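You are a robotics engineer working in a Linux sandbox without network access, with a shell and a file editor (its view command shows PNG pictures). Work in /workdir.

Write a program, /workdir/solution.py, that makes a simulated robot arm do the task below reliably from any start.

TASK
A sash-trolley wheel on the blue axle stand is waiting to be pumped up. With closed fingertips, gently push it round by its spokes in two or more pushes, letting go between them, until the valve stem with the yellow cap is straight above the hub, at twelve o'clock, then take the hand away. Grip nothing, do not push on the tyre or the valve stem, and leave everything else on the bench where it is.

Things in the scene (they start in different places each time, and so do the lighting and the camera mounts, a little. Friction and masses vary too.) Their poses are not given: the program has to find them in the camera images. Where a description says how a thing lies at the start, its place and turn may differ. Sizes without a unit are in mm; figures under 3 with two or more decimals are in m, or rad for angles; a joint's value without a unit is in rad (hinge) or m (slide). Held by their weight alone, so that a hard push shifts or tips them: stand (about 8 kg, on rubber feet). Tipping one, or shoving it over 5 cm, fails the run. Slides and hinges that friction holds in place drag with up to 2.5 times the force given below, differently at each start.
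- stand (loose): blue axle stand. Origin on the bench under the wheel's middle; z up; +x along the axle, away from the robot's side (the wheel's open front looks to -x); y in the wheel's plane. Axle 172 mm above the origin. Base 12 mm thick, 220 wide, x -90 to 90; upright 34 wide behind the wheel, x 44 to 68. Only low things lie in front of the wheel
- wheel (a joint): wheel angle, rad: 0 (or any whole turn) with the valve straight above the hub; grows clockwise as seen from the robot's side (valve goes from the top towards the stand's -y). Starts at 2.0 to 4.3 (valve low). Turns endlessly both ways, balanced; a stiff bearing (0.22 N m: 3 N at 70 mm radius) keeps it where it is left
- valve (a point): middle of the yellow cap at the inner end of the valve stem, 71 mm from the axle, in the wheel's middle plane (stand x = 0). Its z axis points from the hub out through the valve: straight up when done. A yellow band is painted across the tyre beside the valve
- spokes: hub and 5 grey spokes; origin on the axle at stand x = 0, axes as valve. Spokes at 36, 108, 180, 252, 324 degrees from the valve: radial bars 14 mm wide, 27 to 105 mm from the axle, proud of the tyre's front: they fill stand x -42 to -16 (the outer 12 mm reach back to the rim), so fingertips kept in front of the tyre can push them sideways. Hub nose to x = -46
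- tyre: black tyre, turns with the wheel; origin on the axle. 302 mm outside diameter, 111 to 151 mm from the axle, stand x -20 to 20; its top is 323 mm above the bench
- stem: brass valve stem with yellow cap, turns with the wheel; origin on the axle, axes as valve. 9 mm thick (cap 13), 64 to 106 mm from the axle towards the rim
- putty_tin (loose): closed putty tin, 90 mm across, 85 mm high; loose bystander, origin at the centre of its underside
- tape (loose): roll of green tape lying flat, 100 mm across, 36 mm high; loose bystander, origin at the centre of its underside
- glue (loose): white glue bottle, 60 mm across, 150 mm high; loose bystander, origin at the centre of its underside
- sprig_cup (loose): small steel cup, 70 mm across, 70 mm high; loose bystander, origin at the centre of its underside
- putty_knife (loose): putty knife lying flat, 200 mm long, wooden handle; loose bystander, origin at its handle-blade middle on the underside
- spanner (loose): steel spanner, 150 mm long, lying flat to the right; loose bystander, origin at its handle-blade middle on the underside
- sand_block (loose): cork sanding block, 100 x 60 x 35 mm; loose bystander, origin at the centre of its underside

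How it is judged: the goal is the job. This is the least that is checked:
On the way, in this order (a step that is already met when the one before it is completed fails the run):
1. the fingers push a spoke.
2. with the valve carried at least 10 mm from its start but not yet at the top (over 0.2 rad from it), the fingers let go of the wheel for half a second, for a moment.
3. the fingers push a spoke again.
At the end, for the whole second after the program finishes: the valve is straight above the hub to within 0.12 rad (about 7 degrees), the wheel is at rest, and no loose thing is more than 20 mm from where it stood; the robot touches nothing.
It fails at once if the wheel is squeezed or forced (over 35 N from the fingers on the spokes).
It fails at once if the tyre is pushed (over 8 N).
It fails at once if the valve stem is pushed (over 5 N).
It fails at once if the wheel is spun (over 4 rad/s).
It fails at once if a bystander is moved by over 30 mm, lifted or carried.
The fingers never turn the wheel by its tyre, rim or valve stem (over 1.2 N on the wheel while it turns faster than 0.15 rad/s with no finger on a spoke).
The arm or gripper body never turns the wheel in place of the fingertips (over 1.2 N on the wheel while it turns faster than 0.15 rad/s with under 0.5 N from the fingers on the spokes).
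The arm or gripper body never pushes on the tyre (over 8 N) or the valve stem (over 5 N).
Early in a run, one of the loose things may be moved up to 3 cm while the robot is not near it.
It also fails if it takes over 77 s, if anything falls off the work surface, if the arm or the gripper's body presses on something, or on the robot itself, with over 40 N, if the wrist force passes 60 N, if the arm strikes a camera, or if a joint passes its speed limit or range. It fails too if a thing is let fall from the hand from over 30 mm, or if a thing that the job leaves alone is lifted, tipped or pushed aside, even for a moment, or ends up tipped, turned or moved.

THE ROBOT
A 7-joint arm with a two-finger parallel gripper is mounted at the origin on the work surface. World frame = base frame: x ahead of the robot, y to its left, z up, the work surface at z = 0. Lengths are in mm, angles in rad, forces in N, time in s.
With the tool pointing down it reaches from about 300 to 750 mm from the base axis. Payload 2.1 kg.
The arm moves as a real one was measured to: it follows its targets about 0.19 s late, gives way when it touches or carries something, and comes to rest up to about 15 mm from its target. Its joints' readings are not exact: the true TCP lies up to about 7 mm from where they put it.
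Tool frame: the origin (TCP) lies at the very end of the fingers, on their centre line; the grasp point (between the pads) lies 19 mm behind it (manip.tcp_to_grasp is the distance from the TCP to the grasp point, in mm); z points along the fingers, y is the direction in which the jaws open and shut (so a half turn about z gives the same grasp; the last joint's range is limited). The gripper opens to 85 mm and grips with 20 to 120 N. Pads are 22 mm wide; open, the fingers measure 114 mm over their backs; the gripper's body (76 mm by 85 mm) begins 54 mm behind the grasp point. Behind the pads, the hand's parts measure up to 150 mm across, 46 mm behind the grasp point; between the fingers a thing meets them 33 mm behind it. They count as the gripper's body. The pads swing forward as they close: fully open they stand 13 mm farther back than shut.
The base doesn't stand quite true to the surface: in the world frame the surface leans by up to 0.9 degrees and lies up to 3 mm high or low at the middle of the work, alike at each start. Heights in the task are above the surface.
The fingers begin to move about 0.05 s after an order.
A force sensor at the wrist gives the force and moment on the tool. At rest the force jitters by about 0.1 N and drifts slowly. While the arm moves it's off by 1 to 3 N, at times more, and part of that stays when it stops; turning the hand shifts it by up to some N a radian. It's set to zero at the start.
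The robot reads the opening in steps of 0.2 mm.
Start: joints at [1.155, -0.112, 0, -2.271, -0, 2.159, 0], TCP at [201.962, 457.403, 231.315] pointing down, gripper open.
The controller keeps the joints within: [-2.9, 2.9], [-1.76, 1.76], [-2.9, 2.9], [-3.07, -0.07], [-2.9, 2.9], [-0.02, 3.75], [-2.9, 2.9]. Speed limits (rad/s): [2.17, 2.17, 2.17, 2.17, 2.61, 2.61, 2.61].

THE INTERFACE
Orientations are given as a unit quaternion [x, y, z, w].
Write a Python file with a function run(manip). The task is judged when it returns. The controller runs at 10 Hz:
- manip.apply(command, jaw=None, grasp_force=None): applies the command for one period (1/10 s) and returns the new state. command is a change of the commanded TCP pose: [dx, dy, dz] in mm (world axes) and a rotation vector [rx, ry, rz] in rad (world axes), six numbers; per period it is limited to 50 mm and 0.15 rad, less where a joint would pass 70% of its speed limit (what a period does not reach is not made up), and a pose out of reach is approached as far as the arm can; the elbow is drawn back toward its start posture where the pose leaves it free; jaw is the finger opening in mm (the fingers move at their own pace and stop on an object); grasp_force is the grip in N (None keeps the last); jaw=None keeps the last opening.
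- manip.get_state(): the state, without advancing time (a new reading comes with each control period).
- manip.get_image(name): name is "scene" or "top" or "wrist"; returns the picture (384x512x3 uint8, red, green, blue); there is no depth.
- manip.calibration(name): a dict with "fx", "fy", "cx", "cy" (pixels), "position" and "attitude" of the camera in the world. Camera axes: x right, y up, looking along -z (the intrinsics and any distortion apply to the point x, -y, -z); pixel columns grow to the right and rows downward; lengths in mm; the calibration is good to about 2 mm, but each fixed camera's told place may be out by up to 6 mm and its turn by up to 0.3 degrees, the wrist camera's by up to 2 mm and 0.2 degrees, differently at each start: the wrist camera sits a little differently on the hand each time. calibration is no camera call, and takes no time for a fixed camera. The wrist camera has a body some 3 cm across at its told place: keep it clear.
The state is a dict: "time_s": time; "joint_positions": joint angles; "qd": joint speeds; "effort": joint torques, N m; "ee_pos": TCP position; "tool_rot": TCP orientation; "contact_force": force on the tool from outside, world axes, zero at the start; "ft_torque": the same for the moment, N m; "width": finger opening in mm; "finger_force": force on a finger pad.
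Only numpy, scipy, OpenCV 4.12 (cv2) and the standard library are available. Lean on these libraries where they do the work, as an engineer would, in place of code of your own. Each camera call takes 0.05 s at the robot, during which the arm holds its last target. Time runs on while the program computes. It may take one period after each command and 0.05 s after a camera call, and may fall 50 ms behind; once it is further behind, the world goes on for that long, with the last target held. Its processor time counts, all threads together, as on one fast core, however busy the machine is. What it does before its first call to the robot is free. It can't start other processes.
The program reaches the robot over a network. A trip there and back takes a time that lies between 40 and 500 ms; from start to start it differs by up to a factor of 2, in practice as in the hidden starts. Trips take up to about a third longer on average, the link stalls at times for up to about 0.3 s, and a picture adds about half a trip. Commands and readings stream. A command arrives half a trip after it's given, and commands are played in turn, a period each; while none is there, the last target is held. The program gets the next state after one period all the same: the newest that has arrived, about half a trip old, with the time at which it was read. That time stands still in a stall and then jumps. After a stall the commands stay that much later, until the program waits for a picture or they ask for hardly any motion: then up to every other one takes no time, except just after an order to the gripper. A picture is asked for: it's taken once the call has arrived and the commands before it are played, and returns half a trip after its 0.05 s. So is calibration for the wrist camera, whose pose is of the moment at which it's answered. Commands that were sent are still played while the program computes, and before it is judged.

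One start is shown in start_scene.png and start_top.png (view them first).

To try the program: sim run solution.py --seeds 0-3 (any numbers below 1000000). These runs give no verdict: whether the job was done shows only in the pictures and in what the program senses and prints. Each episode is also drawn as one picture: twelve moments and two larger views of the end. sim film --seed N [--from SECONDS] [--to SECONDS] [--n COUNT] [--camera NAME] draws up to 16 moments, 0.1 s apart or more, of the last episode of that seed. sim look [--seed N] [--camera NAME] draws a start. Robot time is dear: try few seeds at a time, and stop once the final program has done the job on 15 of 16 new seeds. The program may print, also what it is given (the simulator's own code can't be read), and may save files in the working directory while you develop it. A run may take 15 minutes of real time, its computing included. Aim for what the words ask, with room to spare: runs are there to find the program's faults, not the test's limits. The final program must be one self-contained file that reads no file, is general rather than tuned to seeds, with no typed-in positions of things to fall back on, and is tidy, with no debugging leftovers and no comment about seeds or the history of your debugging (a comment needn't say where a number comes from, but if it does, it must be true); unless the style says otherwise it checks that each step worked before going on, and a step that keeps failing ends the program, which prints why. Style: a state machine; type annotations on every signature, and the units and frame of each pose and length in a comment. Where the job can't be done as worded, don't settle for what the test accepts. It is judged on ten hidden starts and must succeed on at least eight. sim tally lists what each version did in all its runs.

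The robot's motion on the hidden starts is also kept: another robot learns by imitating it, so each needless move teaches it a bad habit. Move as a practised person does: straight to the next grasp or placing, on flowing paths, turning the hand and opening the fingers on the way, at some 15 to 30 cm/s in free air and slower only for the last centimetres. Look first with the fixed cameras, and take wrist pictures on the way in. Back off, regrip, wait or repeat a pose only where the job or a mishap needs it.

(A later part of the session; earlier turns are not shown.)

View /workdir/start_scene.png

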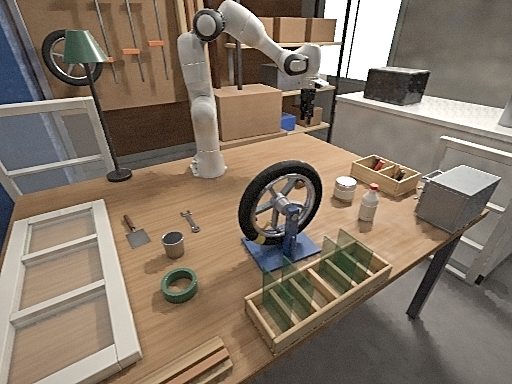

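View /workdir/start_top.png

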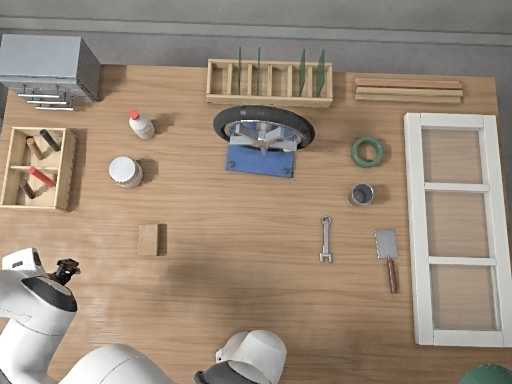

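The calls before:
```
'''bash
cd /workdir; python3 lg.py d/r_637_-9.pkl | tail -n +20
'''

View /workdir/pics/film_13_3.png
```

```text
5.11   [-78.   72.   72.4] [-97.5  48.1  47.3] trim [0. 0. 0.] F [-0.2 -1.4 -0.2] rot 2.9
5.18   [-78.   72.   72.4] [-93.1  47.   54.4] trim [0. 0. 0.] F [-0.2 -0.7 -0.2] rot 2.7
5.31   [-78.   72.   72.4] [-88.2  46.7  62.4] trim [0. 0. 0.] F [ 0.2 -0.9 -0.3] rot 2.6
5.41   [-78.   72.   72.4] [-86.2  46.5  65.2] trim [0. 0. 0.] F [-0.1 -0.5 -0.1] rot 2.6
5.76 P [-76.9  72.4  72.7] [-85.   47.2  66.2] trim [ 0.8 -2.   0.5] F [ 0.1 -0.3  0.2] rot 2.6
5.86 P [-73.3  72.4  72.7] [-85.   47.2  66.2] trim [ 1.6 -3.9  1. ] F [-0.1 -0.3 -0. ] rot 2.6
5.95 P [-66.5  72.3  72.6] [-84.6  47.7  65.8] trim [ 2.5 -5.9  1.5] F [-0.2 -0.2 -0. ] rot 2.7
6.06 P [-57.9  72.3  72.5] [-82.8  49.5  64.8] trim [ 3.3 -7.8  1.9] F [-0.9 -0.1  0.4] rot 2.6
6.16 P [-49.   72.2  72.3] [-79.4  52.4  64. ] trim [ 4.1 -9.8  2. ] F [-0.8 -0.6  0.1] rot 2.6
6.26 P [-40.3  72.1  72.1] [-73.5  55.3  63.2] trim [  4.9 -11.7   1.6] F [-0.4  0.3  0.3] rot 2.5
6.36 P [-33.3  72.   71.2] [-65.2  57.4  62.4] trim [  5.8 -13.7   1. ] F [-0.2  0.1 -0.1] rot 2.5
6.45 P [-29.3  71.9  69.1] [-56.8  58.9  62.2] trim [  6.5 -15.6  -0. ] F [-0.4 -0.5  0.2] rot 2.4
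6.56 P [-28.2  71.9  66. ] [-46.7  60.1  62.2] trim [  7.2 -17.5  -1.2] F [-0.2 -0.2  0.3] rot 2.4
6.64 P [-28.   71.8  62.4] [-39.7  60.6  62.4] trim [  7.9 -19.4  -2.4] F [0.1 0.1 0.2] rot 2.4
6.76 P [-28.   71.8  58.3] [-32.8  61.7  62.7] trim [  8.7 -21.3  -3.5] F [ 0.4  0.  -0. ] rot 2.6
6.86 P [-28.   71.7  53.6] [-30.3  63.1  63.2] trim [  9.5 -23.3  -3.3] F [-1.7 -0.2 -0.7] rot 2.6
6.96 P [-28.   71.7  48.3] [-29.7  63.6  63.3] trim [ 10.  -24.9  -2.5] F [-2.6 -0.  -1. ] rot 2.8
7.06 P [-28.   71.7  42.7] [-29.6  63.7  63.2] trim [ 10.3 -26.3  -1.8] F [-3.  -0.2 -1.4] rot 3.0
7.16 P [-28.   71.7  37.2] [-29.4  63.6  62.8] trim [ 10.6 -27.8  -1.1] F [-3.9 -1.2 -3.4] rot 3.2
7.26 P [-28.   71.7  31.6] [-29.7  63.5  62.2] trim [ 10.9 -29.2  -0.3] F [-1.4 -3.  -6.2] rot 3.5
7.32 P [-28.   71.7  26. ] [-29.6  63.1  61.6] trim [ 11.2 -30.2   1.2] F [-1.9 -2.7 -6.3] rot 3.7
7.46 P [-28.   71.7  20.4] [-29.   61.6  58. ] trim [ 11.5 -30.6   2.7] F [-4.3 -2.2 -7.3] rot 3.7
7.55 P [-28.   71.7  14.9] [-28.7  60.5  54.9] trim [ 11.7 -30.9   4.2] F [-4.9 -2.5 -8.3] rot 3.8
7.65 P [-28.   71.7   9.3] [-28.3  59.6  50.7] trim [ 11.9 -30.7   5.7] F [-5.3 -3.2 -8.1] rot 3.8
7.75 P [-28.   71.7   3.7] [-27.7  59.7  45.4] trim [ 11.9 -30.2   7.2] F [-5.3 -3.6 -7.9] rot 3.7
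7.86 P [-28.   71.7  -1.8] [-26.5  61.2  38.2] trim [ 11.9 -29.2   8.7] F [-5.2 -4.6 -6. ] rot 3.4
7.96 P [-28.   71.7  -7.4] [-24.6  63.9  30.7] trim [ 11.6 -27.9  10.2] F [-4.3 -4.5 -4.4] rot 3.1
8.05 P [-28.   71.7 -12.7] [-22.4  66.7  23.4] trim [ 10.9 -26.4  11.7] F [-3.3 -5.  -3.4] rot 2.9
8.13 P [-28.   71.8 -16.9] [-20.4  69.   16.7] trim [  9.9 -24.8  13.2] F [-3.1 -4.9 -2.6] rot 2.8
8.26 P [-28.   72.  -19.1] [-18.   72.2   7. ] trim [  8.9 -23.3  14.1] F [-2.7 -3.5 -1.7] rot 2.4
8.36 P [-28.   72.  -19.8] [-17.7  73.5   0.3] trim [  7.5 -22.7  14.1] F [-0.8 -4.1 -2.3] rot 2.2
8.46   [-28.5  71.6 -18.6] [-17.9  75.   -4.8] trim [  7.5 -22.7  14.1] F [-0.3 -3.7 -1.3] rot 2.1
8.54   [-29.6  70.8 -15.2] [-18.   76.8  -7. ] trim [  7.5 -22.7  14.1] F [ 0.5 -4.2 -1.4] rot 2.2
8.64   [-31.7  69.9  -9.5] [-18.5  78.7  -7.7] trim [  7.5 -22.7  14.1] F [ 0.3 -3.5 -0.9] rot 2.6
8.76   [-34.3  69.8  -2.7] [-18.7  79.8  -7.8] trim [  7.5 -22.7  14.1] F [ 0.2 -2.1 -0.6] rot 3.3
8.86   [-38.4  70.6   3.4] [-18.9  80.4  -7.7] trim [  7.5 -22.7  14.1] F [-0.2 -0.3 -0.2] rot 4.0
8.95   [-46.3  71.5   7.2] [-19.5  80.9  -6.8] trim [  7.5 -22.7  14.1] F [0.  0.1 0.1] rot 4.5
9.05   [-58.1  71.6   9.1] [-21.8  81.3  -3.3] trim [  7.5 -22.7  14.1] F [ 0.2  0.5 -0.2] rot 4.6
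9.15   [-69.4  70.   11.6] [-26.1  81.7   1.5] trim [  7.5 -22.7  14.1] F [ 0.3 -0.6  0.2] rot 4.5
9.26   [-75.8  66.2  18. ] [-34.   81.2   6.8] trim [  7.5 -22.7  14.1] F [-0.1 -0.2  0.3] rot 4.3
9.36   [-77.7  62.2  29.2] [-44.6  79.7  11.5] trim [  7.5 -22.7  14.1] F [-0.5 -0.   0.6] rot 4.3
9.45   [-78.   60.8  42.8] [-55.1  78.6  16.3] trim [  7.5 -22.7  14.1] F [-1.2 -0.6  0.6] rot 4.2
9.56   [-78.   62.9  56.2] [-64.4  77.2  21.7] trim [  7.5 -22.7  14.1] F [-0.9 -1.   1. ] rot 4.1
9.66   [-78.   67.1  66.5] [-69.9  76.4  27. ] trim [  7.5 -22.7  14.1] F [-0.9  0.1  0.6] rot 4.0
9.74   [-78.   70.5  71.9] [-72.8  76.9  33.2] trim [  7.5 -22.7  14.1] F [-0.5 -0.5  0.9] rot 3.5
9.85   [-78.   72.   73.8] [-75.2  76.8  42.3] trim [  7.5 -22.7  14.1] F [-0.2 -0.9  0.7] rot 2.7
9.96   [-78.   72.   73.8] [-77.5  75.3  51. ] trim [  7.5 -22.7  14.1] F [-0.5 -0.8 -0.4] rot 2.2
10.06   [-78.   72.   73.8] [-78.9  73.9  57.4] trim [  7.5 -22.7  14.1] F [-0.3 -0.2 -0.5] rot 2.2
10.15   [-78.   72.   73.8] [-79.   73.3  60.9] trim [  7.5 -22.7  14.1] F [-0.4 -0.6 -0.4] rot 2.3
10.53   [-80.   71.2  74.5] [-79.3  72.9  60.9] trim [  7.2 -22.8  14.1] F [-0.4 -0.1  0. ] rot 2.4
10.60   [-79.5  70.8  79. ] [-79.2  72.9  60.8] trim [  7.2 -22.8  14.1] F [-0.3 -0.   0.1] rot 2.4
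10.72   [-78.7  71.   85.8] [-79.3  73.2  61.1] trim [  7.2 -22.8  14.1] F [-0.3 -0.4 -0. ] rot 2.4
10.82   [-78.2  71.6  90.3] [-79.4  73.1  62.7] trim [  7.2 -22.8  14.1] F [-0.5  0.2  0.7] rot 2.3
10.93   [-78.   72.   91.9] [-79.7  71.8  66.4] trim [  7.2 -22.8  14.1] F [-0.5 -0.2  0.6] rot 2.0
11.03   [-78.   72.   91.9] [-79.5  69.9  71.2] trim [  7.2 -22.8  14.1] F [-0.5 -0.3  0.2] rot 2.0
11.08   [-78.   72.   91.9] [-79.1  68.9  73.8] trim [  7.2 -22.8  14.1] F [ 0.1  0.  -0.5] rot 2.1
11.48 P [-76.3  70.8  91.9] [-76.5  67.4  79.2] trim [  7.  -23.9  12.6] F [-0.7 -0.2 -0.1] rot 2.4
11.58 P [-73.   70.9  91.9] [-76.4  67.5  79. ] trim [  6.9 -24.8  11.1] F [-0.5  0.  -0. ] rot 2.3
11.68 P [-66.4  71.1  91.9] [-76.3  67.9  79.3] trim [  6.7 -25.7   9.6] F [-0.5 -0.1 -0.2] rot 2.2
11.78 P [-57.9  71.3  91.9] [-75.4  68.6  79.9] trim [  6.7 -26.5   8.1] F [-1.1 -0.2 -0. ] rot 2.2
11.88 P [-49.   71.5  91.8] [-72.5  69.3  80.7] trim [  6.7 -27.1   6.6] F [-0.2 -0.3  0.3] rot 2.2
11.97 P [-40.3  71.7  91.7] [-67.5  69.9  81.4] trim [  6.7 -27.6   5.1] F [-0.7 -0.2 -0.3] rot 2.2
12.08 P [-33.3  71.8  90.9] [-59.2  70.2  82.2] trim [  6.7 -28.    3.6] F [-0.5 -0.2  0.1] rot 2.3
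12.18 P [-29.4  71.9  88.8] [-50.6  70.4  83.2] trim [  6.6 -28.3   2.1] F [-0.7 -0.4  0.4] rot 2.4
12.28 P [-28.2  71.9  85.7] [-42.2  70.6  84.3] trim [  6.6 -28.6   0.6] F [-0.3 -0.1  0.5] rot 2.6
12.38 P [-28.   71.8  82.1] [-35.3  70.8  85.3] trim [  6.6 -28.9  -0.9] F [ 0.2 -0.   0.1] rot 2.9
12.47 P [-28.   71.8  78.1] [-31.3  71.4  85.7] trim [  7.4 -29.1  -2. ] F [-0.2 -0.3 -0.2] rot 3.2
12.57 P [-28.   71.7  73.3] [-29.2  72.5  85.3] trim [  8.  -29.3  -2.1] F [ 0.1 -0.4 -0.1] rot 3.4
12.68 P [-28.   71.7  68. ] [-28.1  73.8  84.1] trim [  8.2 -29.1  -2.2] F [-0.2 -0.3 -0. ] rot 3.6
12.78 P [-28.   71.6  62.5] [-26.8  74.9  82.4] trim [  8.2 -28.7  -2.2] F [-0.4 -0.2  0.1] rot 3.6
12.88 P [-28.   71.6  56.9] [-25.3  75.3  80.3] trim [  7.9 -28.1  -2.3] F [-0.5 -0.5 -0.7] rot 3.5
12.97 P [-28.   71.6  51.3] [-24.9  75.1  79.8] trim [  7.4 -27.4  -2.4] F [-1.5 -1.8 -4.5] rot 3.8
13.07 P [-28.   71.6  45.7] [-24.7  74.8  79.2] trim [  6.8 -26.7  -2.1] F [-3.  -2.2 -5.4] rot 4.0
13.18 P [-28.   71.6  40.2] [-24.6  73.7  77.2] trim [  6.1 -25.7  -0.8] F [-2.  -2.3 -5.5] rot 4.1
13.28 P [-28.   71.6  34.6] [-24.4  71.6  73.3] trim [  5.5 -24.6   0.7] F [-2.5 -2.9 -5.5] rot 4.2
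13.38 P [-28.   71.6  29. ] [-24.2  69.   68.7] trim [  4.7 -23.6   2.2] F [-1.4 -2.9 -5.1] rot 4.2
13.48 P [-28.   71.6  23.5] [-24.   65.4  61.7] trim [  4.  -22.8   3.7] F [-1.1 -2.6 -6. ] rot 4.2
13.58 P [-28.   71.6  17.9] [-24.2  63.1  54.3] trim [  3.2 -22.4   5.2] F [-2.1 -2.8 -6.7] rot 4.1
13.68 P [-28.   71.6  12.3] [-24.7  62.7  47.2] trim [  2.4 -22.5   6.7] F [-1.8 -3.5 -5.5] rot 4.0
13.78 P [-28.   71.6   6.8] [-25.5  63.4  39.7] trim [  1.8 -22.5   8.2] F [-1.7 -4.2 -4.2] rot 3.8
13.88 P [-28.   71.7   1.3] [-26.1  64.8  32.7] trim [  1.3 -22.5   9.7] F [-1.9 -4.5 -4.4] rot 3.7
13.98 P [-28.   71.8  -3.6] [-26.7  66.5  25.4] trim [  0.9 -22.5  11.2] F [-1.6 -3.9 -3.7] rot 3.5
14.07 P [-28.   71.9  -7.4] [-27.   68.   19.6] trim [  0.7 -22.5  12.3] F [-1.8 -3.8 -3. ] rot 3.3
14.18 P [-28.   71.9  -9.9] [-27.1  69.7  13.2] trim [  0.5 -22.3  13.2] F [-1.1 -4.2 -2.6] rot 3.0
14.28 P [-28.   71.9 -12. ] [-27.1  71.4   8.4] trim [  0.3 -22.2  13.6] F [-0.7 -3.8 -2.5] rot 2.7
14.38 P [-28.   71.9 -14. ] [-27.   73.2   4.2] trim [  0.1 -21.8  13.7] F [-0.4 -3.8 -1.8] rot 2.6
14.47 P [-28.   72.  -15.9] [-27.   74.7   1.2] trim [ -0.1 -21.1  13.4] F [-0.3 -3.9 -1.7] rot 2.4
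14.58 P [-28.   72.  -17.3] [-27.1  75.5  -1.1] trim [ -0.3 -19.9  12.8] F [-0.1 -4.3 -1.5] rot 2.3
14.68 P [-28.   72.  -18.1] [-27.2  75.7  -2.7] trim [ -0.4 -18.3  12. ] F [ 0.1 -4.5 -1.7] rot 2.2
14.78 P [-28.   72.  -18.3] [-27.2  75.4  -4.7] trim [ -0.6 -16.6  11. ] F [ 0.6 -4.8 -1.7] rot 2.1
14.88 P [-28.   72.  -18.3] [-27.2  75.1  -6.7] trim [ -0.8 -14.9  10.1] F [ 0.8 -4.6 -1.2] rot 2.2
14.93 P [-28.   72.  -18.3] [-27.3  75.   -7.7] trim [ -1.  -13.2   9.1] F [ 1.  -4.2 -0.9] rot 2.3
14.93 P [-28.   72.  -18.3] [-27.3  75.   -7.7] trim [ -1.2 -11.5   8.1] F [ 1.  -4.2 -0.9] rot 2.3
15.18 P [-28.   72.  -18.3] [-27.3  74.6 -11.8] trim [ -1.2 -11.5   8.1] F [ 1.6 -5.1 -0.5] rot 2.5
15.28 P [-28.   72.  -18.3] [-27.3  74.3 -13.4] trim [ -1.3 -10.1   7.2] F [ 1.  -4.8 -1.1] rot 2.6
15.36 P [-28.   72.  -18.3] [-27.4  74.2 -14.4] trim [-1.5 -9.   6.4] F [ 1.4 -5.  -0.9] rot 2.5
15.47 P [-28.   72.  -18.3] [-27.4  74.2 -15.1] trim [-1.6 -8.2  5.7] F [ 1.5 -5.1 -1.1] rot 2.4
15.57 P [-28.   72.  -18.3] [-27.5  74.2 -15.7] trim [-1.7 -7.5  5. ] F [ 1.4 -5.5 -0.9] rot 2.3
15.68 P [-28.   72.  -18.3] [-27.5  74.  -16.3] trim [-1.8 -7.   4.4] F [ 1.5 -5.3 -0.5] rot 2.2
15.78 P [-28.   72.  -18.3] [-27.5  73.9 -17.2] trim [-1.9 -6.6  3.9] F [ 1.6 -5.4 -0.5] rot 2.2
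15.88   [-29.   71.9 -17.4] [-27.4  73.7 -18.1] trim [-1.9 -6.6  3.9] F [ 1.2 -5.2 -0.5] rot 2.2
15.98   [-31.9  71.8 -15.1] [-27.4  73.6 -18.9] trim [-1.9 -6.6  3.9] F [ 1.2 -5.5 -0.2] rot 2.4
16.07   [-38.3  71.8 -11.8] [-27.4  73.5 -19.5] trim [-1.9 -6.6  3.9] F [ 1.2 -4.9 -0.8] rot 2.7
16.18   [-48.9  71.9  -9.4] [-27.5  73.5 -19.8] trim [-1.9 -6.6  3.9] F [ 1.7 -5.1 -0.4] rot 3.2
16.27   [-62.6  72.3  -8.5] [-27.7  73.7 -19.7] trim [-1.9 -6.6  3.9] F [ 1.6 -3.4  0.3] rot 3.6
16.38   [-77.1  73.4  -7.5] [-29.2  74.2 -19.6] trim [-1.9 -6.6  3.9] F [ 1.1 -1.3  0.7] rot 4.1
16.48   [-91.4  75.9  -5.6] [-33.4  73.5 -19.4] trim [-1.9 -6.6  3.9] F [ 0.3 -0.2  0.2] rot 4.6
16.57   [-105.    79.3   -3.3] [-41.1  71.9 -18.9] trim [-1.9 -6.6  3.9] F [ 0.7 -0.2  0.4] rot 5.1
16.68   [-116.3   82.5   -1.4] [-55.3  69.9 -17. ] trim [-1.9 -6.6  3.9] F [ 0.4 -0.6 -0.1] rot 5.0
16.78   [-122.7   84.3   -0.4] [-69.7  69.4 -14.2] trim [-1.9 -6.6  3.9] F [ 0.4 -0.3 -0.4] rot 4.7
16.88   [-125.   85.    0.] [-84.4  71.1 -11.3] trim [-1.9 -6.6  3.9] F [ 0.   0.1 -0.7] rot 4.1
16.98   [-125.   85.    0.] [-98.1  74.8  -8.6] trim [-1.9 -6.6  3.9] F [-0.6 -0.6 -0.1] rot 3.5
17.07   [-125.   85.    0.] [-109.    79.1   -6.8] trim [-1.9 -6.6  3.9] F [-0.5 -0.1  0.5] rot 3.1
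17.18   [-125.   85.    0.] [-117.9   83.6   -6.1] trim [-1.9 -6.6  3.9] F [-0.3 -0.1  0.1] rot 2.7
17.28   [-125.   85.    0.] [-122.2   86.1   -6.3] trim [-1.9 -6.6  3.9] F [-0.6 -0.7 -0.3] rot 2.5
17.38   [-125.   85.    0.] [-123.7   87.2   -7.2] trim [-1.9 -6.6  3.9] F [-0.6 -0.2  0.2] rot 2.5
```

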